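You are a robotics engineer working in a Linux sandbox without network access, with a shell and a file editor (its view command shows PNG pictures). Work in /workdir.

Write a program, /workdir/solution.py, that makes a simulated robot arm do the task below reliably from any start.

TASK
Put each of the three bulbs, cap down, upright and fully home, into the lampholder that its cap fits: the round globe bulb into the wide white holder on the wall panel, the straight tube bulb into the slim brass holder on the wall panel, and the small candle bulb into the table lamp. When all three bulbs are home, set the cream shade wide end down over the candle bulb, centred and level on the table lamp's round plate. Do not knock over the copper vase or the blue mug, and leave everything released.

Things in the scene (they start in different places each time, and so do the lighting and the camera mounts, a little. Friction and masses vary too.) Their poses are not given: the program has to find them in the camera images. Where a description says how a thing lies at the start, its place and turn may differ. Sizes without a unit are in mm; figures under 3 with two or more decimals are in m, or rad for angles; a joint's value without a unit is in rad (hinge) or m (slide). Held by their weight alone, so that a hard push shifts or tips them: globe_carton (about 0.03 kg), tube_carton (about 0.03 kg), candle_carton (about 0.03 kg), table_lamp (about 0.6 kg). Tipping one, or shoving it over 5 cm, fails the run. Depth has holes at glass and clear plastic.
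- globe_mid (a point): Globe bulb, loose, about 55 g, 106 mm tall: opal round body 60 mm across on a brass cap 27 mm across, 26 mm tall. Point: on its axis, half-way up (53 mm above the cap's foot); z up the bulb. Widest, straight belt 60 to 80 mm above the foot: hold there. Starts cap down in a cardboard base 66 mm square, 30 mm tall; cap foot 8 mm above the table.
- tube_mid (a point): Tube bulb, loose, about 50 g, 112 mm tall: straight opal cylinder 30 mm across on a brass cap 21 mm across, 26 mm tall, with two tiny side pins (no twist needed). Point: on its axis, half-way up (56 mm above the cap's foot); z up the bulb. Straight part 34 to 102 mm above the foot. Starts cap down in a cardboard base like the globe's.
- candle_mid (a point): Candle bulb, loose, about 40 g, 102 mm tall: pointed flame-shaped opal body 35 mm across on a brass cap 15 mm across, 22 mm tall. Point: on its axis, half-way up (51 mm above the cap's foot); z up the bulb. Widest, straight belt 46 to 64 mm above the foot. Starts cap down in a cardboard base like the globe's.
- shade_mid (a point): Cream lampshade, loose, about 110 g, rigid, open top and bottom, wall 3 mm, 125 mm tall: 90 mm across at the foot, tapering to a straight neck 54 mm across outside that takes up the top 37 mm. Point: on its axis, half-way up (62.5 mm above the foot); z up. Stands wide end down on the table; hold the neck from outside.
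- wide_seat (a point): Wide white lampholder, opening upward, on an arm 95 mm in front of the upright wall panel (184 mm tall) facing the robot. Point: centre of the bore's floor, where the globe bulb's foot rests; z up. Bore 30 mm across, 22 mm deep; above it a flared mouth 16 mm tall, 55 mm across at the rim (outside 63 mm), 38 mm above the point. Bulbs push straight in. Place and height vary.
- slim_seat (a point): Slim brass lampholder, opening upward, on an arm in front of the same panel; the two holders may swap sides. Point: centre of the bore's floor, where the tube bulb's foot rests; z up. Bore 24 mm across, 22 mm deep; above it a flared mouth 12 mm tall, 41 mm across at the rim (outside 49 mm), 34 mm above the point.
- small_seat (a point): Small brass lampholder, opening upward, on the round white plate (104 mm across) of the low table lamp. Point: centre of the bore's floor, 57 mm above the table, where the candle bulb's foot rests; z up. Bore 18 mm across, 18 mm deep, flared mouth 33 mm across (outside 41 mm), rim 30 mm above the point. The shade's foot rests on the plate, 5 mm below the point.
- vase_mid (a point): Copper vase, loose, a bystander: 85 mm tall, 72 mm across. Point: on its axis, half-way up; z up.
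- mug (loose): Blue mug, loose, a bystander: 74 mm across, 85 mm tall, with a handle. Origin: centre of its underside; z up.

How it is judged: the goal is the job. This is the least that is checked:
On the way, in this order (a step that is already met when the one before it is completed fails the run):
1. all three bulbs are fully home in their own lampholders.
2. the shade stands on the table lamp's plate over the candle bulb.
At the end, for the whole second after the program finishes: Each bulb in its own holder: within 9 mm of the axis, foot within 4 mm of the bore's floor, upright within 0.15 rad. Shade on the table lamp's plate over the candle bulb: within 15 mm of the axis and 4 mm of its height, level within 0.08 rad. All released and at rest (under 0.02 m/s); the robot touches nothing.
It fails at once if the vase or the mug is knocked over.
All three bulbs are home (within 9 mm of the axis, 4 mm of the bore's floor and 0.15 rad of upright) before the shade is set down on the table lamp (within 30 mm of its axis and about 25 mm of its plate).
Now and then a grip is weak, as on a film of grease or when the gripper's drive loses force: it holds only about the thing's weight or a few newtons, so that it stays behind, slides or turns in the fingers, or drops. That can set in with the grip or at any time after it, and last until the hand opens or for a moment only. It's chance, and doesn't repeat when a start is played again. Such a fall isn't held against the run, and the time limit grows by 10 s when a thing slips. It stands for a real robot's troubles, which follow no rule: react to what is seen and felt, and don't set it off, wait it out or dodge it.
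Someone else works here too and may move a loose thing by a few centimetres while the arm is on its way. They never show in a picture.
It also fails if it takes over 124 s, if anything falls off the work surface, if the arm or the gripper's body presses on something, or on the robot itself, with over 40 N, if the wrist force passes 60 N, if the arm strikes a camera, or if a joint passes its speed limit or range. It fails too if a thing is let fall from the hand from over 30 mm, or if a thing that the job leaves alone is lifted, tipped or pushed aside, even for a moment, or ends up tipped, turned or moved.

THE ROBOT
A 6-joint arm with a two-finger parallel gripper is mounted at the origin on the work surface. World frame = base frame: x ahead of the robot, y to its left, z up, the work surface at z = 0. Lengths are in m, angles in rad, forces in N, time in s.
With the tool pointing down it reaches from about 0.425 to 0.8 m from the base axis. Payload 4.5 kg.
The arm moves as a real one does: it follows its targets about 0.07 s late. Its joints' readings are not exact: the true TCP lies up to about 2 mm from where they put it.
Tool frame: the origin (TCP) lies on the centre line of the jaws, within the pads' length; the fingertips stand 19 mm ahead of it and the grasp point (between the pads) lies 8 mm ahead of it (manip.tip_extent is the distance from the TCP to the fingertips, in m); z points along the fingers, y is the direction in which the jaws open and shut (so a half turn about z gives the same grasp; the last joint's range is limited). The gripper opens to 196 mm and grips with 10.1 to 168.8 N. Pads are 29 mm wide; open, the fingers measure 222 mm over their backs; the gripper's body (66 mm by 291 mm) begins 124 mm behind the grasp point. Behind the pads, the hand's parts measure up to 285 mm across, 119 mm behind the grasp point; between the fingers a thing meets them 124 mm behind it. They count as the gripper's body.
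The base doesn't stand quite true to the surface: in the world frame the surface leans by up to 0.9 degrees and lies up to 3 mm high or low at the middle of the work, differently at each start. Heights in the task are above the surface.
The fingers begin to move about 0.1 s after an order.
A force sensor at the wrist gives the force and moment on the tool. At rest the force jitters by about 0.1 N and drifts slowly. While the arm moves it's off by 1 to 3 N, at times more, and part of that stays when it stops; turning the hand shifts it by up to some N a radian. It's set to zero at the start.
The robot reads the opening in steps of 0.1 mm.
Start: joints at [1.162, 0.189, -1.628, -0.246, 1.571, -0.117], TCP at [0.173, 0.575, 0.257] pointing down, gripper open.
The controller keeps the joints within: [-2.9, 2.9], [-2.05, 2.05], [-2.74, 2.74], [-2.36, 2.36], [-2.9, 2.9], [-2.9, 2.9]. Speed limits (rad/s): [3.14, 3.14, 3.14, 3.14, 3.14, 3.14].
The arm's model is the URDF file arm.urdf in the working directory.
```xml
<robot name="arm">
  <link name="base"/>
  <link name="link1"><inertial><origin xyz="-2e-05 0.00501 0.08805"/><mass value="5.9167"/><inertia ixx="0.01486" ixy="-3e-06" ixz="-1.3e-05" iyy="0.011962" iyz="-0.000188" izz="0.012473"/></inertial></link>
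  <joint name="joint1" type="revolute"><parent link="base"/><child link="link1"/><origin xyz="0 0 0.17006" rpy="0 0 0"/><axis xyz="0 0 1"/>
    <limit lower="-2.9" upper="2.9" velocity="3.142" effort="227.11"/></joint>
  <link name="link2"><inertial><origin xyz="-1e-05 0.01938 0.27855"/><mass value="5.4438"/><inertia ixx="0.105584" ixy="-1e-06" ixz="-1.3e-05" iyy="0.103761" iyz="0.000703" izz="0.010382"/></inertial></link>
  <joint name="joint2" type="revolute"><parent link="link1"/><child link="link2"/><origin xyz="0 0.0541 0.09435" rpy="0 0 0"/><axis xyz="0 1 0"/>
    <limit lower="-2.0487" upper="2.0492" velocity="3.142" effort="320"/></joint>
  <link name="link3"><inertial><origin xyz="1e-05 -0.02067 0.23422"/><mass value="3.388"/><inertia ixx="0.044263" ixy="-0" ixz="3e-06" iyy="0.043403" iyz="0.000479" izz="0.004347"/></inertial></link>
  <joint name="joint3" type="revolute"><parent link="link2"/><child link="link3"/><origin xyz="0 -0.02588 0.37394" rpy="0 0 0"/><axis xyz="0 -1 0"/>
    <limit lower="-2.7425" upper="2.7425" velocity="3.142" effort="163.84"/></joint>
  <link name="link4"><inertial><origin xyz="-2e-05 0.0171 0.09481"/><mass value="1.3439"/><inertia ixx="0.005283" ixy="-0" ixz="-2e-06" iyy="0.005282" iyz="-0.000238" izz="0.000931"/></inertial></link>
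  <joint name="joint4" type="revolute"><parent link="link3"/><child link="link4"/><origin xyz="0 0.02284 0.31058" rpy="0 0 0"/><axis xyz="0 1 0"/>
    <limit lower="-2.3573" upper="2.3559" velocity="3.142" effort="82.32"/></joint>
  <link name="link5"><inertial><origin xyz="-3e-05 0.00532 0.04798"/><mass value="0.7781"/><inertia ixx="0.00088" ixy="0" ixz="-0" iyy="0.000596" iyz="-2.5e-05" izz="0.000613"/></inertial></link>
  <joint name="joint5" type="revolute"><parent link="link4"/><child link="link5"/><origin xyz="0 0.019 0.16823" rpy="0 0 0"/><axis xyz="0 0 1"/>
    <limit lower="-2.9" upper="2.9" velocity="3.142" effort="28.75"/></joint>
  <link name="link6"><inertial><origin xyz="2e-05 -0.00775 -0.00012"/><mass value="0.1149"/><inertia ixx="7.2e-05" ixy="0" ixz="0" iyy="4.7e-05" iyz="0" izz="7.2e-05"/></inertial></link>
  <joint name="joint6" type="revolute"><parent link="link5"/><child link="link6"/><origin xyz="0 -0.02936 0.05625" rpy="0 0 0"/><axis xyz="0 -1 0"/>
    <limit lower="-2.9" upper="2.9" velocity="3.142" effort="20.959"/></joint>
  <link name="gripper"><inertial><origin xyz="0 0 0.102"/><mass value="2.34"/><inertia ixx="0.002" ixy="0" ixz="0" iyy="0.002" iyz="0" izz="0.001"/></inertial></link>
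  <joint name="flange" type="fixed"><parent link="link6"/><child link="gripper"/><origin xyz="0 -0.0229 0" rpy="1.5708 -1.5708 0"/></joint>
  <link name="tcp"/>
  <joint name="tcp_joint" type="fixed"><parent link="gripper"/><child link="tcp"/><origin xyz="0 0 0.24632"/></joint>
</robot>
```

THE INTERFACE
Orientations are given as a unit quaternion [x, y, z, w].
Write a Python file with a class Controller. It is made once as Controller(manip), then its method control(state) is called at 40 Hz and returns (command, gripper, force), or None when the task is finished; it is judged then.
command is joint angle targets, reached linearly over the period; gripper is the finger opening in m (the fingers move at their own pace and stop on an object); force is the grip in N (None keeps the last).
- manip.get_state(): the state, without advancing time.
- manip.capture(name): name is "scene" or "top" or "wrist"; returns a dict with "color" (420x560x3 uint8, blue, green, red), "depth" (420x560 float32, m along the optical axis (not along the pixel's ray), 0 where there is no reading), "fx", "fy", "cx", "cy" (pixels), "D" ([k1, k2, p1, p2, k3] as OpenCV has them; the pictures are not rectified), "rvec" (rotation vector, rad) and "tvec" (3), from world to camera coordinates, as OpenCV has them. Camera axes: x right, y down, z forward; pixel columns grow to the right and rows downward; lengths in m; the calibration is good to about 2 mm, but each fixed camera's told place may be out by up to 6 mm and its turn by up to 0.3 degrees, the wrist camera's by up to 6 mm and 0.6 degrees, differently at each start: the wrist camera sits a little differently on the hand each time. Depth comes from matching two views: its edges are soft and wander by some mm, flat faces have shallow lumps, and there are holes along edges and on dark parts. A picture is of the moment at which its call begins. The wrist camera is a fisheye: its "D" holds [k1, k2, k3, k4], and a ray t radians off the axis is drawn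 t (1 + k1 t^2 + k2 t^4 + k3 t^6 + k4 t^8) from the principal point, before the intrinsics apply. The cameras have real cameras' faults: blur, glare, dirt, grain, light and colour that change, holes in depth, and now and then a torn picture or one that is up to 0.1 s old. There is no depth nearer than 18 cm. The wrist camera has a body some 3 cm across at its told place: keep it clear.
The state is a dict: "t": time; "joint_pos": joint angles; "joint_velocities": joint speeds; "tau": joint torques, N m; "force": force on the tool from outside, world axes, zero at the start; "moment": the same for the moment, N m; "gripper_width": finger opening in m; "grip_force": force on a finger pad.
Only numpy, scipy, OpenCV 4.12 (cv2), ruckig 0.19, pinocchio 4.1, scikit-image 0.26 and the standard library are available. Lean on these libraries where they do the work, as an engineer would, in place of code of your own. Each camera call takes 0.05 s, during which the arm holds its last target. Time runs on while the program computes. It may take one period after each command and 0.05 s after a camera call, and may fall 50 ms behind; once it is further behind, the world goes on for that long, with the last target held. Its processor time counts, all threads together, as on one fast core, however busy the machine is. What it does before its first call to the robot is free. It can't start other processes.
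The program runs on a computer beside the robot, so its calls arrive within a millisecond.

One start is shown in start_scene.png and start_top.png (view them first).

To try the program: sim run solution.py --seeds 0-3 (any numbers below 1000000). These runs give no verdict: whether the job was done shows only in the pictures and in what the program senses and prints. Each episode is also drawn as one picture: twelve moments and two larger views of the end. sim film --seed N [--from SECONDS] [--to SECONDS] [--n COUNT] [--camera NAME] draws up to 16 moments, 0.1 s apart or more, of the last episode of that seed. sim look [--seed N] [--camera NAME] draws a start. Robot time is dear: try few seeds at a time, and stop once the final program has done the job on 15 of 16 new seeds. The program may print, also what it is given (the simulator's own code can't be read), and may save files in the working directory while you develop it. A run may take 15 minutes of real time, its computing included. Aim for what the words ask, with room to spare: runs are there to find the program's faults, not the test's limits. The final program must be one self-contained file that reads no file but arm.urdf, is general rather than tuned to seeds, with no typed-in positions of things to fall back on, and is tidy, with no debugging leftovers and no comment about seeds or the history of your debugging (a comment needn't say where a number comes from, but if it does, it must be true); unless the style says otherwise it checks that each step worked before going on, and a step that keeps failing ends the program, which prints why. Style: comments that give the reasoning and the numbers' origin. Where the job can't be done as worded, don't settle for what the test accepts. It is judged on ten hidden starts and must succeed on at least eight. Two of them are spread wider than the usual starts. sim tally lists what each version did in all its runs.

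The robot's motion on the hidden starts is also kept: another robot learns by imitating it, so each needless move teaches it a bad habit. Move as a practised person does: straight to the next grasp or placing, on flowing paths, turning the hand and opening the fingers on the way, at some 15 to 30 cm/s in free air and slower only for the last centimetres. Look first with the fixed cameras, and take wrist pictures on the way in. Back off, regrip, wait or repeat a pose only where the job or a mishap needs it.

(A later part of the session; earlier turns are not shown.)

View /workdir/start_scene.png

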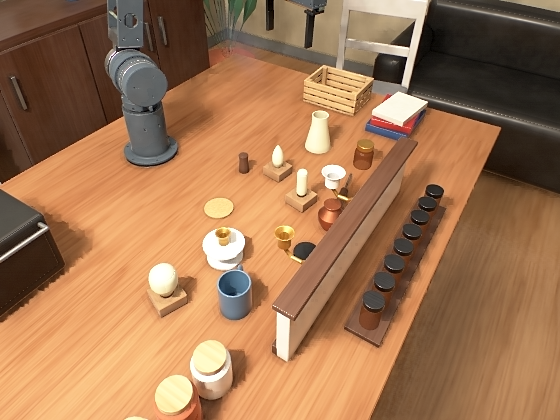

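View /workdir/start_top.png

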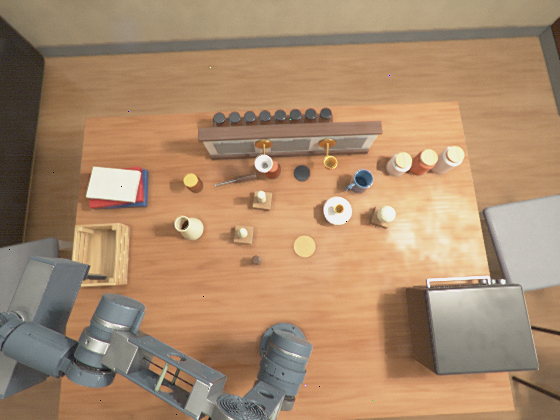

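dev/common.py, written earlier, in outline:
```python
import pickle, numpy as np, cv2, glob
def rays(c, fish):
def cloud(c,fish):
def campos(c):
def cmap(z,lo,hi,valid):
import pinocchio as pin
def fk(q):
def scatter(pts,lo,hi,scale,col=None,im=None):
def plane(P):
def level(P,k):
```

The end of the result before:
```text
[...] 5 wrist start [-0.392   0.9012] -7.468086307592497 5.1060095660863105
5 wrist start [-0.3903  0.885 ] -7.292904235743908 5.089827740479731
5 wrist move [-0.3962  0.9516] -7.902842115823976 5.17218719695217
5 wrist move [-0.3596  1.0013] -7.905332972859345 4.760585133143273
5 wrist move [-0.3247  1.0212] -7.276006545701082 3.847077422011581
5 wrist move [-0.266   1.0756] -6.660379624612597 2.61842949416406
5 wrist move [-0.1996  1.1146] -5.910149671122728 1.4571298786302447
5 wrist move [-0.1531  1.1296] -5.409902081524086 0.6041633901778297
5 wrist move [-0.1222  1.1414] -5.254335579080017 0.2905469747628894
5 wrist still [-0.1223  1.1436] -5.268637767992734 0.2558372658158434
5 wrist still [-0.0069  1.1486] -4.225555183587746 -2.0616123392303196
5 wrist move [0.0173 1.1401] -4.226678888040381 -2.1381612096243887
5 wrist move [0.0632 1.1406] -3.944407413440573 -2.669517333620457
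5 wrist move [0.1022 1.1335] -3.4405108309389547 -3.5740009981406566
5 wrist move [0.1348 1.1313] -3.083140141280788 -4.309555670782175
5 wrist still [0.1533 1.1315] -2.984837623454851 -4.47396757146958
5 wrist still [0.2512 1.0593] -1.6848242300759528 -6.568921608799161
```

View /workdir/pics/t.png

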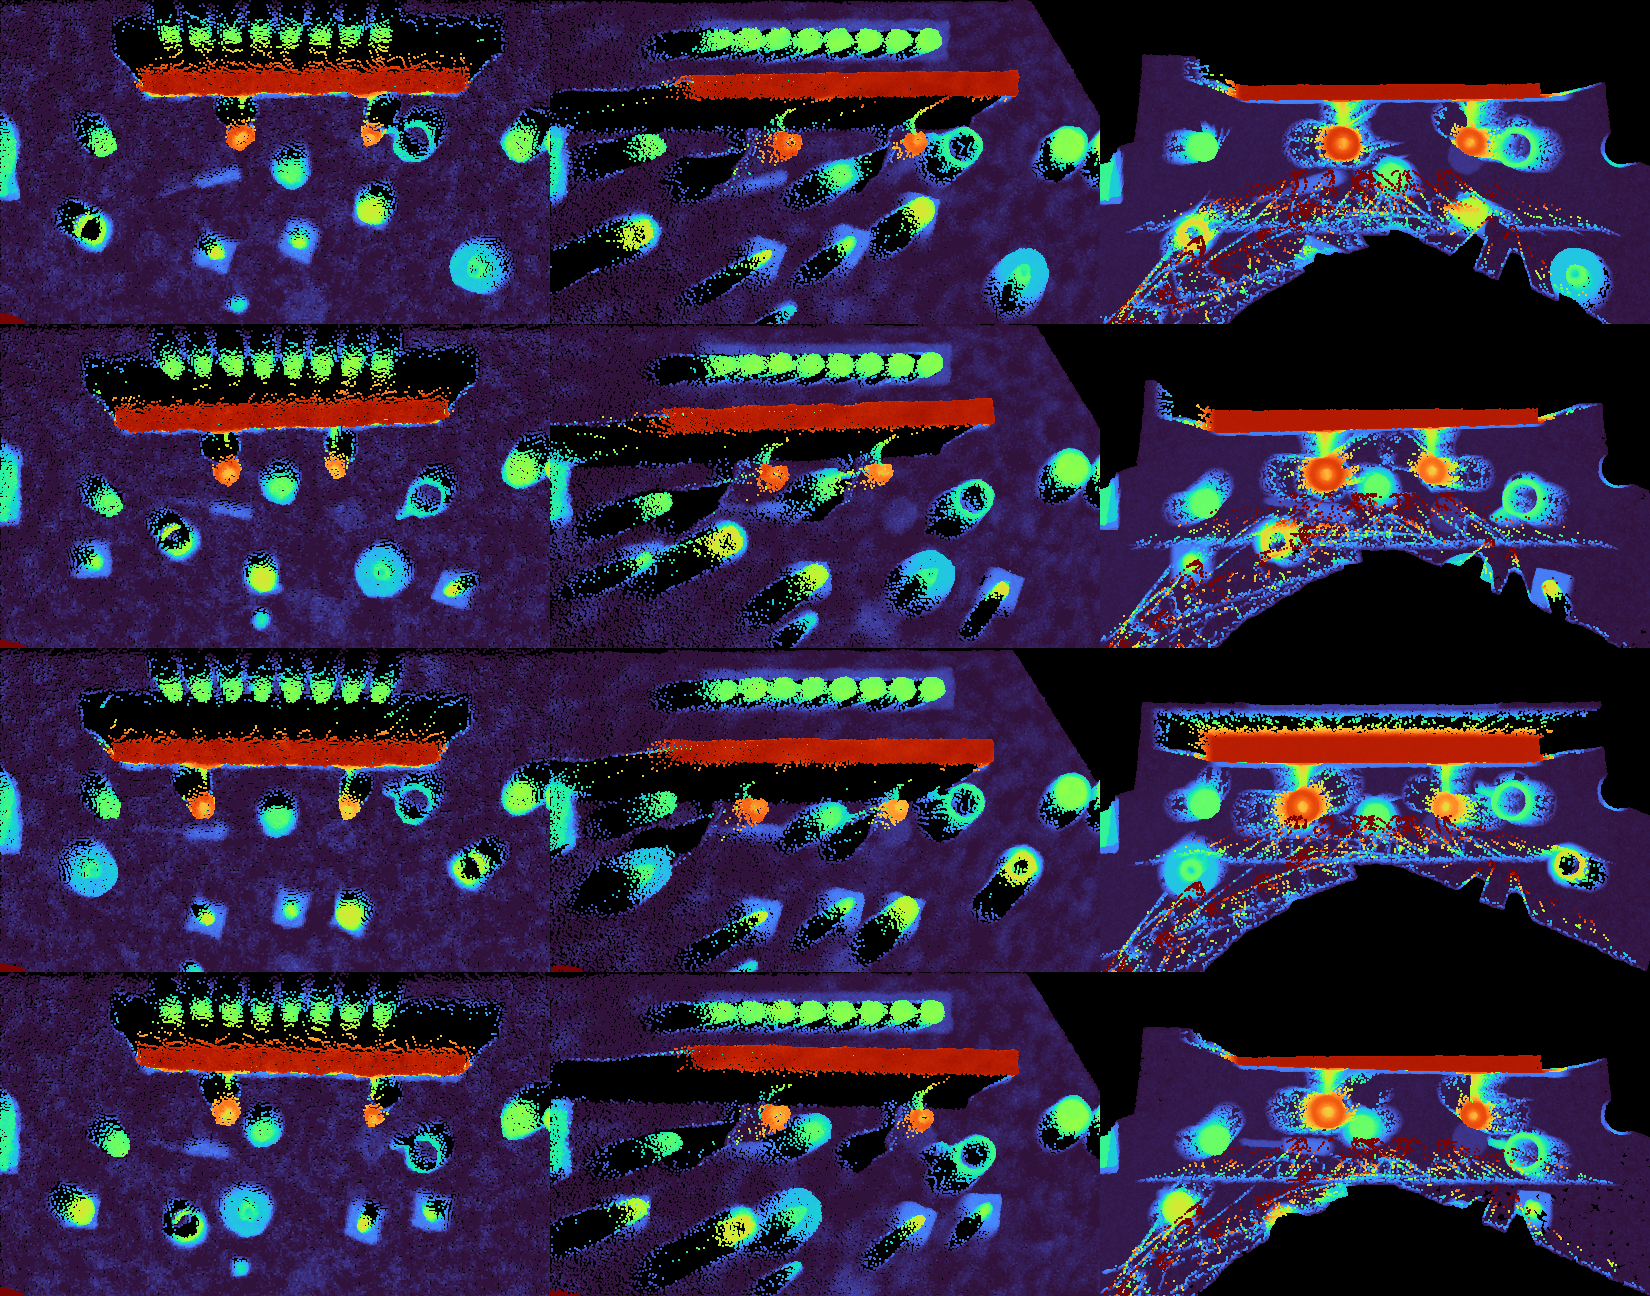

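```bash
cd /workdir/dev; cat > v4.py <<'E'
from common import *
from scipy.optimize import least_squares
from scipy.spatial import cKDTree
PROF=dict(globe=[(13.5,0),(13.5,26),(16,34),(26,50),(30,60),(30,80),(26,92),(16,102),(0,106)],
tube=[(10.5,0),(10.5,26),(15,34),(15,102),(10,110),(0,112)],
candle=[(7.5,0),(7.5,22),(14,36),(17.5,46),(17.5,64),(12,82),(0,102)],
shade=[(45,0),(27,88),(27,125),(24,125),(24,88),(42,0)],
wide=[(0,0),(15,0),(15,22),(27.5,38),(31.5,38),(19,22),(19,0)],
slim=[(0,0),(12,0),(12,22),(20.5,34),(24.5,34),(16,22),(16,0)],
small=[(0,0),(9,0),(9,18),(16.5,30),(20.5,30),(13,18),(13,-5),(52,-5),(52,-10)])
def dense(p):
    p=np.array(p)/1000;return np.vstack([np.linspace(a,b,int(np.linalg.norm(b-a)/.0002)+2) for a,b in zip(p,p[1:])])
def px(u,v): return np.array([.95-v*.002,.55-u*.002])
items=[(2,'globe',px(371,210),.008),(2,'small',px(478,267),.057),(2,'wide',px(241,143),.135),(2,'slim',px(372,143),.13),(2,'shade',px(92,229),0),(3,'tube',px(452,586-324),.008),(3,'candle',px(92,560-324),.008),(5,'globe',px(80,1209-972),.008)]
ims=[]
for s,name,xy,z in items:
    d=pickle.load(open(f'../data/p1_{s}.pkl','rb'));best=None
    for n,c,st,tag in d['caps']:
        if n!='wrist':continue
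        P=cloud(c,True)[c['depth']>.265];P=level(P,plane(P));P=P[(np.linalg.norm(P[:,:2]-xy,axis=1)<.06)&(P[:,2]>z-.015)]
        m=(P[:,2]>z+.02).sum()*(1 if name in('wide','slim') and tag=='still' else 1)
        if best is None or m>best[0]:best=(m,P)
    P=best[1];pr=dense(PROF[name]);tr=cKDTree(pr)
    Q=P[P[:,2]>z+(.035 if z<.01 else -.008)]
    rz=lambda P,x:np.c_[np.linalg.norm(P[:,:2]-x[:2],axis=1),P[:,2]-x[2]]
    x=np.r_[xy,z]
    for fs in (.005,.001): x=least_squares(lambda x:tr.query(rz(Q,x))[0],x,loss='cauchy',f_scale=fs,diff_step=None,x_scale=.01).x
    print(name,x,len(Q))
    if z<.1:x[2]=z
    im=scatter(rz(P,x),(0,-.02),(.07,.13),5000);im=scatter(pr,(0,-.02),(.07,.13),5000,(0,0,255),im);ims.append(im)
cv2.imwrite('../pics/t.png',np.vstack([np.hstack(ims[:4]),np.hstack(ims[4:])]))
E
python3 v4.py
```

View /workdir/pics/t.png

```text
globe [ 0.5221 -0.1934  0.0084] 2502
small [ 0.4007 -0.3998  0.0574] 5666
wide [0.6628 0.0662 0.1329] 3601
slim [ 0.6656 -0.1889  0.1275] 3049
shade [0.4815 0.3626 0.0023] 5235
tube [ 0.4196 -0.3495  0.007 ] 1241
candle [0.4705 0.3671 0.0078] 1252
globe [0.4756 0.3936 0.008 ] 3040
```

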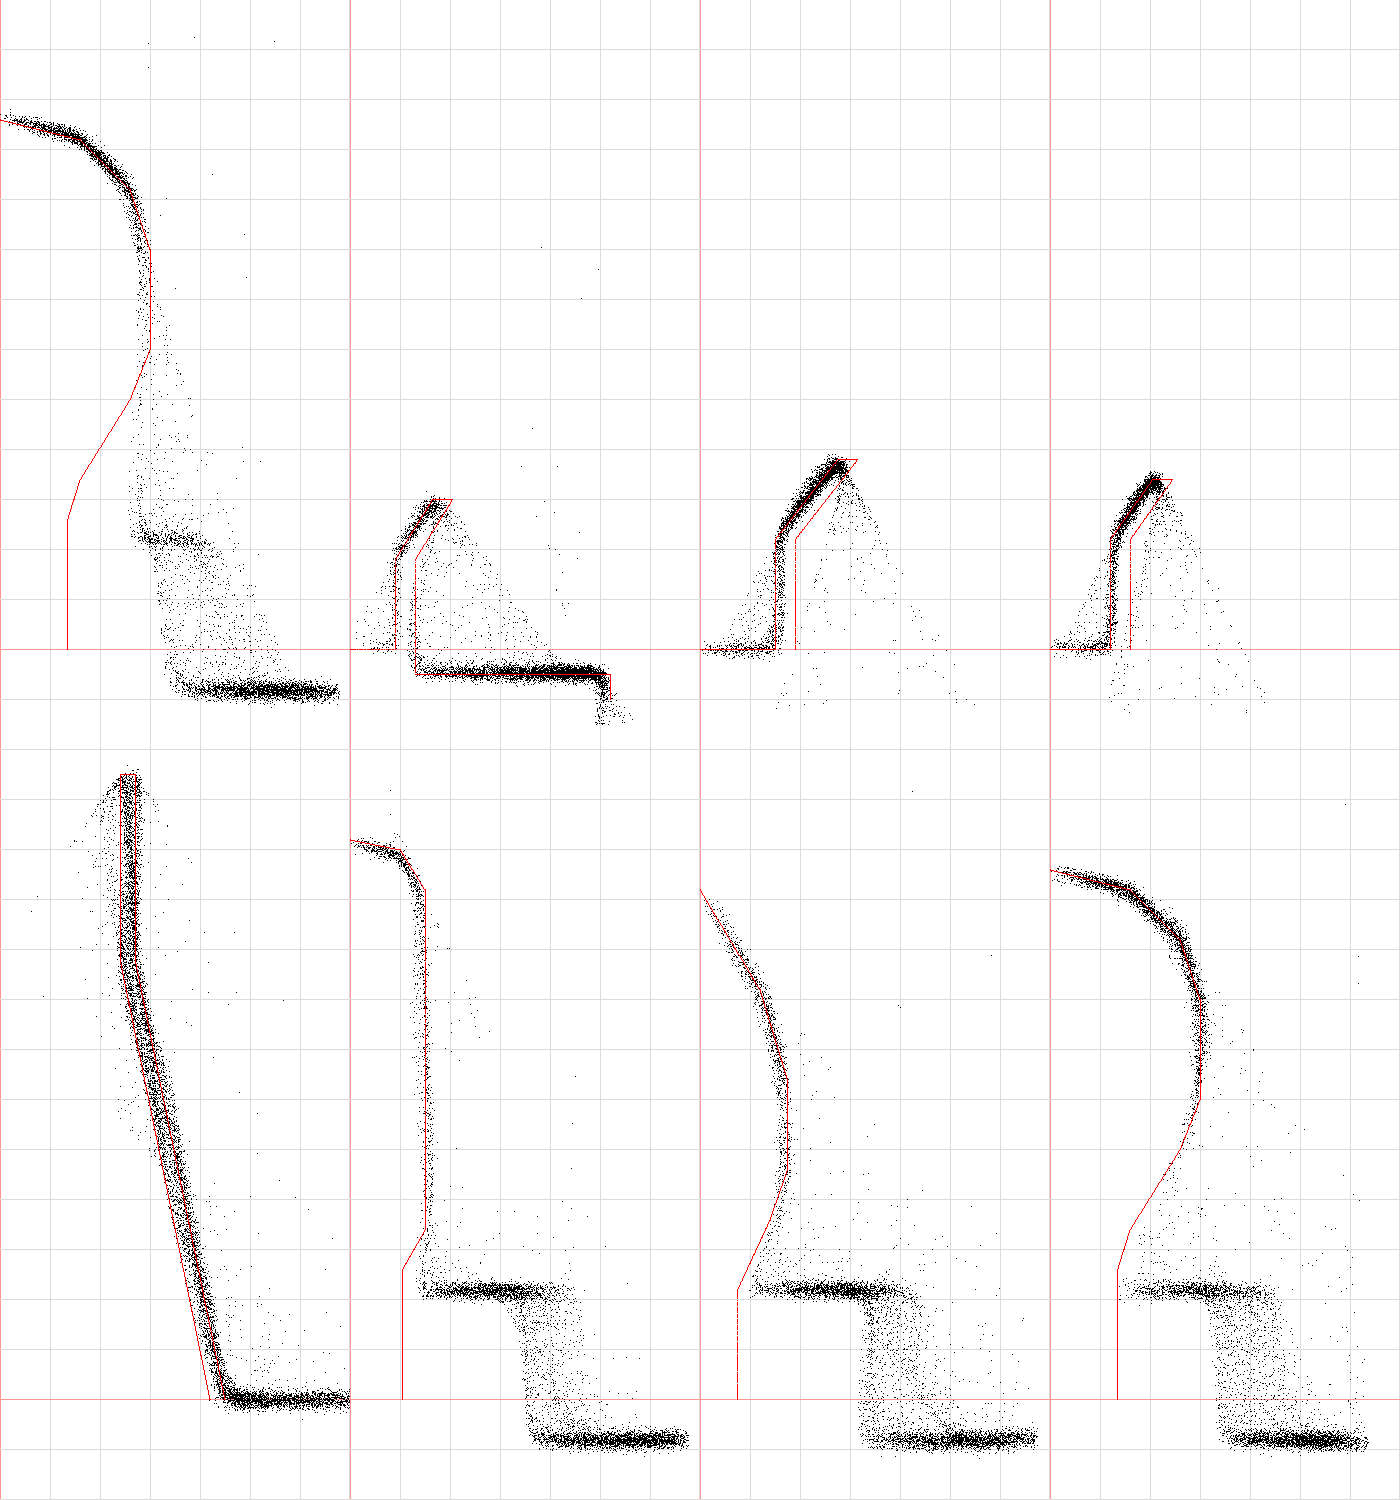

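```bash
cd /workdir; cat > dev/part1.py <<'E'
"""Put three bulbs into their lampholders, then the shade on the table lamp.

Everything is found in depth pictures, because the colour pictures can be all but black.
The fixed cameras say what is where, to about a centimetre. The wrist camera refines that
on the way in to under a millimetre, which the bores need (1.5 mm of play on each side).
The wrist force guides the last millimetres.

Frames. Positions are in the table frame: the base frame, tilted so that z is normal to the
surface. A thing's z is its height above the surface. The hand frame is the tool frame moved
to the grasp point. The jaws always open horizontally, so a hand pose is five numbers:
x, y, z, yaw and pitch (0 points straight down, positive towards the camera's side).
"""
import itertools

import cv2
import numpy as np
import pinocchio as pin
import ruckig
from scipy import ndimage
from scipy.optimize import least_squares, linear_sum_assignment
from scipy.signal import windows

DT = 0.025
UP = np.array([0.0, 0.0, 1.0])

# The hand, from its description.
GRASP_POINT = 0.008         # ahead of the TCP
FINGERTIP = 0.011           # ahead of the grasp point
PAD_HALF = 0.0145
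FINGER_THICK = 0.013        # (222 mm over the backs - 196 mm opening) / 2
BODY_BEHIND = 0.119
BODY_HALF = (0.033, 0.146)
MIN_REACH = 0.43

# The things, from their description.
BULB_FOOT = 0.008           # above the table, in the carton
CARTON_HALF, CARTON_TOP = 0.033, 0.030
LAMP_SEAT = 0.057
PLATE_BELOW_SEAT = 0.005


class Mishap(Exception):
    """A step went wrong in a way that another try may mend."""


class GiveUp(Exception):
    """The job cannot go on."""


# ---------------------------------------------------------------- shapes

class Shape:
    """A solid of revolution, given by outlines of (radius, height) in mm."""

    CELL = 0.00025
    LOW, HIGH, WIDE = -0.05, 0.17, 0.10     # extent of the distance table

    def __init__(self, *outlines):
        outlines = [np.array(o) / 1000 for o in outlines]
        self.radius, self.top = np.vstack(outlines).max(axis=0)
        r, z = np.meshgrid(np.arange(0, self.WIDE, self.CELL), np.arange(self.LOW, self.HIGH, self.CELL))
        inside = np.zeros(r.shape, bool)
        for outline in outlines:
            inside |= polygon2mask(r.shape, (outline[:, ::-1] - (self.LOW, 0)) / self.CELL)
        self.table = self.CELL * (ndimage.distance_transform_edt(~inside) - ndimage.distance_transform_edt(inside))
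        # Surface points 2 mm apart: closer than the fixed cameras' pixels (3 mm).
        rings = [np.linspace(a, b, int(np.linalg.norm(b - a) / 0.002) + 2)
                 for o in outlines for a, b in zip(o, o[1:])]
        self.surface = np.vstack([
            np.c_[r * np.cos(turn), r * np.sin(turn), np.full(len(turn), z)]
            for r, z in np.vstack(rings) for turn in [np.linspace(0, 2 * np.pi, int(r * np.pi / 0.001) + 2)]])

    def distance(self, offsets, axis=UP):
        """Signed distance to the surface of points given relative to the foot."""
        z = offsets @ axis
        r = np.sqrt(np.maximum(np.einsum("...i,...i", offsets, offsets) - z * z, 0))
        return ndimage.map_coordinates(self.table, [(z - self.LOW) / self.CELL, r / self.CELL],
                                       order=1, mode="nearest")


# Caps, belts, bores and rims are as described. The curves between them, and the holders'
# outsides, are estimates that agree with the wrist camera's depth to about 1 mm where seen.
GLOBE = [(0, 0), (13.5, 0), (13.5, 26), (16, 34), (26, 50), (30, 60), (30, 80), (26.5, 92), (16, 102.5), (0, 106)]
TUBE = [(0, 0), (10.5, 0), (10.5, 26), (15, 34), (15, 102), (10, 110), (0, 112)]
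CANDLE = [(0, 0), (7.5, 0), (7.5, 22), (14, 36), (17.5, 46), (17.5, 64), (12, 82), (0, 102)]
SHADE = [(45, 0), (27, 88), (27, 125), (24, 125), (24, 88), (42, 0)]
WIDE = [(0, 0), (15, 0), (15, 22), (27.5, 38), (31.5, 38), (19, 22), (19, -5), (0, -5)]
SLIM = [(0, 0), (12, 0), (12, 22), (20.5, 34), (24.5, 34), (16, 22), (16, -5), (0, -5)]
LAMP = [(0, 0), (9, 0), (9, 18), (16.5, 30), (20.5, 30), (13, 18), (13, -5), (52, -5), (52, -13), (0, -13)]


class Thing:
    """A thing's shape and the belief about its pose: foot (or bore floor) and axis."""

    def __init__(self, name, outline, start_height=None, grip_height=None, grip_width=None):
        self.name = name
        self.shape = Shape(outline)
        self.start_height = start_height    # None for the wall holders, whose height varies
        self.grip_height = grip_height
        self.grip_width = grip_width
        self.pos = None
        self.axis = UP
        self.cov = None

    def surface(self, step=1):
        return self.pos + self.shape.surface[::step] @ turn_up_to(self.axis).T

    def fuse(self, pos, cov):
        """Kalman update. A reading over 4 sigma away means that the thing was moved."""
        miss = pos - self.pos
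        weight = np.linalg.inv(self.cov + cov)
        if miss @ weight @ miss > 16:
            self.pos, self.cov = pos, cov
        else:
            gain = self.cov @ weight
            self.pos, self.cov = self.pos + gain @ miss, self.cov - gain @ self.cov


def turn_up_to(axis):
    return pin.Quaternion.FromTwoVectors(UP, np.asarray(axis, float)).matrix()


def hand_rotation(pose):
    cy, sy, cp, sp = np.cos(pose[3]), np.sin(pose[3]), np.cos(pose[4]), np.sin(pose[4])
    return np.array([[cy * cp, sy, cy * sp], [sy * cp, -cy, sy * sp], [sp, 0, -cp]])


def thin(points, count):
    return points[::len(points) // count + 1]


# ---------------------------------------------------------------- seeing

def pixel_rays(picture, fisheye):
    """Each pixel's ray at unit depth, undistorted on a coarse grid to save time."""
    step = 5
    rows, cols = picture["depth"].shape
    grid = np.mgrid[0:rows + step:step, 0:cols + step:step][::-1].transpose(1, 2, 0).astype(float)
    undistort = cv2.fisheye.undistortPoints if fisheye else cv2.undistortPoints
    coarse = undistort(grid.reshape(-1, 1, 2), camera_matrix(picture), np.asarray(picture["D"], float))
    v, u = np.mgrid[0:rows, 0:cols].astype(np.float32) / step
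    fine = cv2.remap(coarse.reshape(grid.shape).astype(np.float32), u, v, cv2.INTER_LINEAR)
    return np.dstack([fine, np.ones((rows, cols), np.float32)])


def camera_matrix(picture):
    return np.array([[picture["fx"], 0, picture["cx"]], [0, picture["fy"], picture["cy"]], [0, 0, 1]])


def camera_to_world(picture):
    rotation = cv2.Rodrigues(np.asarray(picture["rvec"], float))[0]
    return pin.SE3(rotation, np.asarray(picture["tvec"], float)).inverse()


def transformed(pose, points):
    return points @ pose.rotation.T.astype(np.float32) + pose.translation.astype(np.float32)


def solid_pixels(depth, jump):
    """Pixels with a reading and no depth step beside them: soft edges hang in mid-air."""
    square = np.ones((3, 3), np.uint8)
    nearest = cv2.erode(np.where(depth > 0, depth, np.float32(9)), square)
    return (depth > 0) & (cv2.dilate(depth, square) - nearest < jump)


def surface_plane(points, noise):
    """The work surface among the points, as its normal and one point, or None."""
    points = thin(points[np.abs(points[:, 2]) < 0.045], 3000).astype(float)
    if len(points) < 300:
        return None
    centre = np.median(points, axis=0)
    basis = np.c_[points[:, :2] - centre[:2], np.ones(len(points))]
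    plane = np.array([0, 0, centre[2]])
    for band in (0.015, 0.008, 3 * noise, 2.5 * noise, 2 * noise):
        near = np.abs(points[:, 2] - basis @ plane) < band
        plane = np.linalg.lstsq(basis[near], points[near, 2], rcond=None)[0]
    normal = np.array([-plane[0], -plane[1], 1])
    return normal / np.linalg.norm(normal), np.r_[centre[:2], plane[2]]


class FixedView:
    """A fixed camera's depth picture, levelled on the surface that it shows."""

    def __init__(self, picture, rays):
        self.picture = picture
        depth = picture["depth"]
        local = rays * depth[..., None]
        told = camera_to_world(picture)
        sample = transformed(told, local[::4, ::4][depth[::4, ::4] > 0])
        plane = surface_plane(sample[np.hypot(sample[:, 0] - 0.45, sample[:, 1]) < 0.45], noise=0.003)
        if plane is None:
            raise Mishap("a fixed camera does not show the work surface")
        self.normal, on_plane = plane
        level = turn_up_to(self.normal).T
        self.pose = pin.SE3(level, -UP * (level @ on_plane)[2]) * told
        self.points = transformed(self.pose, local)
        self.valid = depth > 0
        self.solid = self.points[solid_pixels(depth, 0.06)]

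    def match(self, model, spot, base):
        """Compare the heights above `base` with those a model standing at `spot` would give.

        Returns the misfit (0 for the same, 1 for nothing in common) and the model's best place.
        """
        slide, halo, blur = 4, 3, 1.3       # pixels: camera error, free rim, edge softness
        pixels, metres_per_pixel = self.project(model + spot)
        corner = pixels.min(axis=0) - halo - 2
        size = pixels.max(axis=0) + halo + 3 - corner
        (u0, v0), (u1, v1) = corner - slide, corner + size + slide
        if min(u0, v0) < 0 or u1 > self.valid.shape[1] or v1 > self.valid.shape[0]:
            return None
        drawn = np.zeros(size[::-1], np.float32)
        np.maximum.at(drawn, tuple((pixels - corner).T[::-1]), (model[:, 2] + spot[2]).astype(np.float32))
        region = cv2.dilate(drawn, disc(halo)) > base
        drawn = np.maximum(cv2.GaussianBlur(drawn, (0, 0), blur) - base, 0)[region]

        # Other things count as unknown where they stand in front, as background elsewhere.
        points = self.points[v0:v1, u0:u1]
        offset = points[..., :2] - spot[:2]
        foreign = np.linalg.norm(offset, axis=-1) > np.abs(model[:, 0]).max() + 0.025
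        in_front = offset @ (self.pose.translation[:2] - spot[:2]) > 0
        known = self.valid[v0:v1, u0:u1] & ~(foreign & in_front & (points[..., 2] > base + 0.015))
        seen = np.where(foreign, 0, np.maximum(points[..., 2] - base, 0)) * known
        seen, known = (sliding_window_view(a, region.shape)[:, :, region] for a in (seen, known))
        expected = known * drawn
        hidden = 1 - expected.sum(-1) / drawn.sum()
        misfit = np.abs(seen - expected).sum(-1) / (np.maximum(seen, expected).sum(-1) + 1e-6)
        misfit += hidden * (UNSEEN_MISFIT - np.minimum(misfit, UNSEEN_MISFIT))
        row, col = np.unravel_index(misfit.argmin(), misfit.shape)
        return misfit[row, col], spot + np.r_[metres_per_pixel @ (col - slide, row - slide), 0]

    def project(self, points):
        """Pixels of a compact group of points, and the level motion that one pixel stands for."""
        to_camera = self.pose.inverse()
        centre = points.mean(axis=0)
        probes = transformed(to_camera, centre + np.array([[0, 0, 0], [0.01, 0, 0], [0, 0.01, 0], [0, 0, 0.01]]))
        uv = cv2.projectPoints(probes, np.zeros(3), np.zeros(3), camera_matrix(self.picture),
                               np.asarray(self.picture["D"], float))[0][:, 0]
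        slope = (uv[1:] - uv[0]) / 0.01
        return np.rint(uv[0] + (points - centre) @ slope).astype(int), np.linalg.inv(slope[:2].T)


UNSEEN_MISFIT = 0.4         # what a hidden thing scores: between a match and a mismatch


def disc(radius):
    return cv2.getStructuringElement(cv2.MORPH_ELLIPSE, (2 * radius + 1, 2 * radius + 1))


class HeightMap:
    """The tallest point over each 5 mm cell of the table."""

    CELL = 0.005
    CORNER = np.array([-0.1, -0.9])
    SIZE = (230, 360)

    def __init__(self, points=None):
        self.heights = np.zeros(self.SIZE, np.float32)
        if points is not None:
            self.add(points)

    def cells(self, points):
        index = ((points[..., :2] - self.CORNER) / self.CELL).astype(int)
        return tuple(np.clip(index[..., k], 0, self.SIZE[k] - 1) for k in (0, 1))

    def add(self, points):
        np.maximum.at(self.heights, self.cells(points), points[:, 2].astype(np.float32))

    def grown(self, margin):
        result = HeightMap()
        result.heights = cv2.dilate(self.heights, disc(round(margin / self.CELL)))
        return result

    def depth_into(self, points):
        """How far each set of points would have to rise to be clear."""
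        return (self.heights[self.cells(points)] - points[..., 2]).max(axis=-1)


def tall_spots(points):
    """The tops (x, y, height) of the small, free-standing things within reach."""
    reach = np.hypot(points[:, 0], points[:, 1])
    points = points[(points[:, 2] > 0.05) & (points[:, 2] < 0.26) & (reach > 0.33) & (reach < 0.87)]
    chart = HeightMap(points)
    closed = cv2.morphologyEx(chart.heights, cv2.MORPH_CLOSE, disc(1))
    rows, cols = np.nonzero((closed > 0.065) & (closed == cv2.dilate(closed, disc(6))))
    spots = []
    for top, row, col in sorted(zip(closed[rows, cols], rows, cols), reverse=True):
        centre = chart.CORNER + chart.CELL * np.array([row + 0.5, col + 0.5])
        if any(np.linalg.norm(centre - s[:2]) < 0.035 for s in spots):
            continue
        crown = points[np.abs(points[:, 2] - top) < 0.022, :2]
        crown = crown[np.abs(crown - centre).max(axis=1) < 0.09]
        for radius in (0.06, 0.045, 0.045):
            centre = crown[np.linalg.norm(crown - centre, axis=1) < radius].mean(axis=0)
        apart = np.linalg.norm(crown - centre, axis=1)
        # The panel, the crate and such go on at this height all round; the job's things end.
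        if np.sum((apart > 0.045) & (apart < 0.06)) < 0.2 * np.sum(apart < 0.045):
            spots.append(np.r_[centre, top])
    return spots


def template(thing):
    """A thing's surface points as it starts. A carton's turn is unknown, so it is drawn round."""
    if thing.start_height != BULB_FOOT:
        return thing.shape.surface
    xy = np.mgrid[-0.04:0.04:0.002, -0.04:0.04:0.002].reshape(2, -1).T
    xy = xy[np.linalg.norm(xy, axis=1) < CARTON_HALF * 2 / np.sqrt(np.pi)]
    return np.vstack([thing.shape.surface, np.c_[xy, np.full(len(xy), CARTON_TOP - BULB_FOOT)]])


def identify(things, views):
    """Give every thing the spot whose depth pictures look most like it, no spot twice."""
    spots = tall_spots(np.vstack([view.solid for view in views]))
    misfits = np.ones((len(things), len(spots)))
    places = {}
    for i, thing in enumerate(things):
        model = template(thing)
        for j, (x, y, top) in enumerate(spots):
            if thing.start_height is None:
                # On the wall: judge only the holder's own height band, not what stands below.
                height = top - thing.shape.top
                base, plausible = height - 0.01, height > 0.06
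            else:
                height, base = thing.start_height, 0.015
                plausible = -0.03 < top - height - thing.shape.top < 0.018
            if not plausible:
                continue
            found = [m for view in views if (m := view.match(model, np.array([x, y, height]), base))]
            if found:
                misfit, place = map(np.array, zip(*found))
                misfits[i, j] = misfit.mean()
                places[i, j] = np.average(place, axis=0, weights=(misfit + 0.05) ** -2)
    chosen = dict(zip(*linear_sum_assignment(misfits)))
    for i, thing in enumerate(things):
        if i not in chosen or misfits[i, chosen[i]] > 0.55:
            raise Mishap(f"the fixed cameras do not show the {thing.name}")
        thing.pos = places[i, chosen[i]]
    return spots, misfits
E
sed -i 's/^from scipy import ndimage/from numpy.lib.stride_tricks import sliding_window_view\nfrom scipy import ndimage/; s/^from scipy.signal import windows/from scipy.signal import windows\nfrom skimage.draw import polygon2mask/' dev/part1.py
cat > dev/t1.py <<'E'
import time,pickle,glob,sys
from part1 import *
np.set_printoptions(precision=2,suppress=True,linewidth=200)
t=time.time()
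things=[Thing('globe',GLOBE,.008),Thing('tube',TUBE,.008),Thing('candle',CANDLE,.008),Thing('shade',SHADE,0),Thing('lamp',LAMP,.057),Thing('wide',WIDE),Thing('slim',SLIM)]
print(time.time()-t,[len(t.shape.surface) for t in things])
for f in sorted(glob.glob('../data/old/*'))+sorted(glob.glob('../data/p1_*')):
    d=pickle.load(open(f,'rb'));t=time.process_time()
    v=[FixedView(x[1],pixel_rays(x[1],False)) for x in d['caps'][:2]];t1=time.process_time()
    spots,m=identify(things,v);print(f,t1-t,time.process_time()-t1,len(spots))
    for i,th in enumerate(things):
        j=m[i].argmin();print(th.name,th.pos*1000,np.sort(m[i])[:3],np.sort(m[:,j])[:2])
E
cd dev; python3 t1.py
```

```text
2.2734413146972656 [5255, 2964, 2471, 13614, 7567, 4284, 3064]
../data/old/s0_1799218044.545_1249.pkl 0.7124367400000002 0.41460743599999983 19
globe [ 473.37 -374.46    8.  ] [0.11 0.27 0.36] [0.11 0.3 ]
tube [515.89  26.39   8.  ] [0.2  0.35 0.37] [0.2 0.3]
candle [405.22 405.49   8.  ] [0.24 0.3  0.34] [0.24 0.37]
shade [ 424.17 -220.92    0.  ] [0.19 0.27 0.31] [0.19 0.37]
lamp [473.38 159.29  57.  ] [0.17 0.44 0.5 ] [0.17 0.5 ]
wide [ 668.5  -145.71  127.17] [0.19 0.27 0.32] [0.19 0.44]
slim [667.45 100.05 132.53] [0.22 0.3  0.44] [0.22 0.27]
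../data/old/s0_1799218046.303_1247.pkl 0.3387612070000001 0.4382187230000003 19
globe [501.76 208.5    8.  ] [0.13 0.28 0.32] [0.13 0.31]
tube [470.96  50.62   8.  ] [0.22 0.32 0.35] [0.22 0.32]
candle [ 468.72 -318.9     8.  ] [0.18 0.32 0.35] [0.18 0.32]
shade [ 476.85 -186.76    0.  ] [0.2  0.28 0.33] [0.2  0.37]
lamp [544.35 387.69  57.  ] [0.19 0.42 0.42] [0.19 0.49]
wide [656.74 131.11 120.81] [0.16 0.33 0.35] [0.16 0.41]
slim [ 666.2  -132.18  117.54] [0.2  0.29 0.31] [0.2  0.41]
../data/p1_2.pkl 0.41392821800000057 0.4048710299999989 18
globe [ 525.23 -188.91    8.  ] [0.11 0.26 0.33] [0.11 0.3 ]
tube [440.35 121.29   8.  ] [0.22 0.3  0.35] [0.22 0.3 ]
candle [464.81 -45.69   8.  ] [0.22 0.3  0.36] [0.22 0.3 ]
shade [484.07 373.28   0.  ] [0.19 0.3  0.33] [0.19 0.34]
lamp [ 407.81 -399.58   57.  ] [0.13 0.44 0.44] [0.13 0.48]
wide [666.71  72.97 126.9 ] [0.13 0.31 0.31] [0.13 0.41]
slim [ 670.36 -182.09  126.7 ] [0.18 0.3  0.41] [0.18 0.36]
../data/p1_3.pkl 0.040650080999999005 0.524420623000001 25
globe [442.59  25.37   8.  ] [0.15 0.27 0.34] [0.15 0.32]
tube [ 418.04 -351.87    8.  ] [0.19 0.34 0.35] [0.19 0.31]
candle [475.68 364.18   8.  ] [0.21 0.31 0.35] [0.21 0.34]
shade [515.77 201.82   0.  ] [0.19 0.32 0.34] [0.19 0.39]
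lamp [ 449.94 -211.4    57.  ] [0.19 0.42 0.44] [0.19 0.53]
wide [650.24  97.21 132.29] [0.22 0.34 0.35] [0.22 0.43]
slim [ 656.06 -116.37  120.55] [0.21 0.32 0.34] [0.21 0.34]
../data/p1_4.pkl 0.0502315650000007 0.5023709120000017 24
globe [ 416.51 -152.89    8.  ] [0.14 0.26 0.34] [0.14 0.34]
tube [412.54 130.84   8.  ] [0.28 0.34 0.38] [0.28 0.33]
candle [428.1  -35.19   8.  ] [0.21 0.33 0.34] [0.21 0.34]
shade [ 511.24 -391.81    0.  ] [0.15 0.28 0.29] [0.15 0.34]
lamp [501.51 360.    57.  ] [0.16 0.42 0.42] [0.16 0.46]
wide [627.34 136.97 131.22] [0.23 0.31 0.32] [0.23 0.41]
slim [ 625.09 -145.96  115.49] [0.2  0.29 0.33] [0.2  0.34]
../data/p1_5.pkl 0.046022713999999354 0.5586610380000003 22
globe [474.34 390.18   8.  ] [0.16 0.28 0.36] [0.16 0.31]
tube [ 447.77 -178.42    8.  ] [0.24 0.34 0.35] [0.24 0.32]
candle [ 467.78 -313.57    8.  ] [0.22 0.32 0.34] [0.22 0.34]
shade [437.37 174.79   0.  ] [0.2 0.3 0.3] [0.2  0.39]
lamp [465.29  56.26  57.  ] [0.18 0.44 0.45] [0.18 0.49]
wide [662.37  97.5  120.47] [0.21 0.32 0.37] [0.21 0.44]
slim [ 655.76 -192.95  126.57] [0.17 0.31 0.38] [0.17 0.32]
/workdir/dev/part1.py:296: RuntimeWarning: Mean of empty slice.
  centre = crown[np.linalg.norm(crown - centre, axis=1) < radius].mean(axis=0)
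numpy/_core/_methods.py:136: RuntimeWarning: invalid value encountered in divide
  ret = um.true_divide(
```

```bash
cd /workdir/dev; cat > t2.py <<'E'
import time,pickle,glob,sys,warnings
warnings.simplefilter('ignore')
src=open('part1.py').read()
src=src.replace("slide, halo, blur = 4, 3, 1.3","slide, halo, blur = 4, G['halo'], G['blur']")
src=src.replace("drawn = np.maximum(cv2.GaussianBlur(drawn, (0, 0), blur) - base, 0)[region]","drawn = np.maximum(cv2.GaussianBlur((1-G['er'])*drawn+G['er']*cv2.erode(drawn,disc(1)), (0, 0), blur) - base, 0)[region]")
src=src.replace("misfit = np.abs(seen - expected).sum(-1) / (np.maximum(seen, expected).sum(-1) + 1e-6)","misfit = ((np.abs(seen - expected)**G['p']).sum(-1) / ((np.maximum(seen, expected)**G['p']).sum(-1) + 1e-9))**(1/G['p'])")
src=src.replace("misfits[i, chosen[i]] > 0.55","0")
G=dict(halo=3,blur=1.3,er=0,p=1)
exec(src)
np.set_printoptions(precision=2,suppress=True,linewidth=200)
things=[Thing('globe',GLOBE,.008),Thing('tube',TUBE,.008),Thing('candle',CANDLE,.008),Thing('shade',SHADE,0),Thing('lamp',LAMP,.057),Thing('wide',WIDE),Thing('slim',SLIM)]
V=[]
for f in sorted(glob.glob('../data/old/*'))+sorted(glob.glob('../data/p1_*')):
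    d=pickle.load(open(f,'rb'))
    v=[FixedView(x[1],pixel_rays(x[1],False)) for x in d['caps'][:2]]
    s,m=identify(things,v);V.append((v,linear_sum_assignment(m)[1]))
for halo,blur,er,p in [(3,1.3,0,1),(3,1.3,.5,1),(3,1.3,1,1),(3,1.8,.5,1),(3,.9,.5,1),(3,1.3,.5,2),(3,1.8,.5,2),(3,1.3,.8,2),(2,1.3,.5,2)]:
    G.update(halo=halo,blur=blur,er=er,p=p);A=[];B=[]
    for v,t in V:
        s,m=identify(things,v);a=m[range(7),t].copy();m[range(7),t]=1;A.append(a);B.append(m.min(1)-a)
    print(G,np.mean(A,0),np.min(B,0))
E
OMP_NUM_THREADS=1 python3 t2.py
```

```text
{'halo': 3, 'blur': 1.3, 'er': 0, 'p': 1} [0.13 0.22 0.21 0.19 0.17 0.19 0.2 ] [0.12 0.06 0.07 0.08 0.23 0.08 0.08]
{'halo': 3, 'blur': 1.3, 'er': 0.5, 'p': 1} [0.13 0.21 0.21 0.17 0.14 0.2  0.22] [0.17 0.05 0.1  0.12 0.28 0.04 0.09]
{'halo': 3, 'blur': 1.3, 'er': 1, 'p': 1} [0.15 0.23 0.25 0.2  0.14 0.27 0.33] [ 0.1   0.02  0.1   0.09  0.27 -0.04 -0.01]
{'halo': 3, 'blur': 1.8, 'er': 0.5, 'p': 1} [0.15 0.24 0.23 0.2  0.14 0.3  0.37] [ 0.13  0.01  0.1   0.08  0.26 -0.11 -0.08]
{'halo': 3, 'blur': 0.9, 'er': 0.5, 'p': 1} [0.12 0.2  0.2  0.16 0.15 0.18 0.19] [0.18 0.07 0.09 0.14 0.28 0.1  0.14]
{'halo': 3, 'blur': 1.3, 'er': 0.5, 'p': 2} [0.14 0.21 0.21 0.2  0.17 0.26 0.3 ] [0.15 0.05 0.13 0.15 0.27 0.   0.05]
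{'halo': 3, 'blur': 1.8, 'er': 0.5, 'p': 2} [0.16 0.24 0.24 0.23 0.17 0.39 0.46] [ 0.12  0.    0.13  0.11  0.25 -0.16 -0.16]
{'halo': 3, 'blur': 1.3, 'er': 0.8, 'p': 2} [0.16 0.22 0.24 0.23 0.17 0.32 0.37] [ 0.11  0.03  0.13  0.15  0.26 -0.06 -0.03]
{'halo': 2, 'blur': 1.3, 'er': 0.5, 'p': 2} [0.14 0.21 0.21 0.2  0.17 0.26 0.3 ] [0.15 0.05 0.13 0.13 0.27 0.   0.05]
```

```bash
cd /workdir/dev; cat > t3.py <<'E'
exec(open('t2.py').read().split("for halo,blur,er,p in")[0])
from common import cmap
G.update(halo=3,blur=.9,er=.5,p=1);rows=[]
for v,t in V:
    s,m=identify(things,v);row=[]
    print(m[1:3][:,t[1:3]].ravel(),np.sort(m[1])[:3], [vw.match(template(things[i]),things[j].pos,.015)[0].round(2) for i in (1,2) for j in (1,2) for vw in v])
    for th in things[1:3]:
        for vw in v:
            c=vw.project(template(th)+th.pos)[0].mean(0).astype(int)+(0,-3);sl=np.s_[c[1]-24:c[1]+24,c[0]-16:c[0]+16]
            row+=[vw.picture['color'][sl],cmap(vw.points[sl][...,2],-.01,.13,vw.valid[sl])]
    rows.append(np.hstack(row))
cv2.imwrite('../pics/t.png',cv2.resize(np.vstack(rows),None,fx=5,fy=5,interpolation=0))
E
OMP_NUM_THREADS=1 python3 t3.py
```

View /workdir/pics/t.png

```text
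[0.1889 0.3426 0.3195 0.2174] [0.1889 0.3426 0.3847] [np.float32(0.2), np.float32(0.18), np.float32(0.31), np.float32(0.36), np.float32(0.3), np.float32(0.34), np.float32(0.21), np.float32(0.25)]
[0.2061 0.2915 0.3283 0.1685] [0.2061 0.2915 0.3781] [np.float32(0.24), np.float32(0.17), np.float32(0.26), np.float32(0.32), np.float32(0.3), np.float32(0.36), np.float32(0.18), np.float32(0.17)]
[0.1968 0.2814 0.3093 0.2174] [0.1968 0.2814 0.3778] [np.float32(0.22), np.float32(0.19), np.float32(0.25), np.float32(0.3), np.float32(0.29), np.float32(0.32), np.float32(0.2), np.float32(0.22)]
[0.1777 0.3208 0.3285 0.2043] [0.1777 0.3208 0.3875] [np.float32(0.21), np.float32(0.15), np.float32(0.3), np.float32(0.34), np.float32(0.34), np.float32(0.33), np.float32(0.16), np.float32(0.24)]
[0.234  0.3023 0.3159 0.1784] [0.234  0.3023 0.4056] [np.float32(0.27), np.float32(0.22), np.float32(0.3), np.float32(0.31), np.float32(0.28), np.float32(0.36), np.float32(0.2), np.float32(0.16)]
[0.2151 0.3206 0.3217 0.2154] [0.2151 0.3206 0.4087] [np.float32(0.22), np.float32(0.21), np.float32(0.31), np.float32(0.34), np.float32(0.29), np.float32(0.35), np.float32(0.22), np.float32(0.22)]
```

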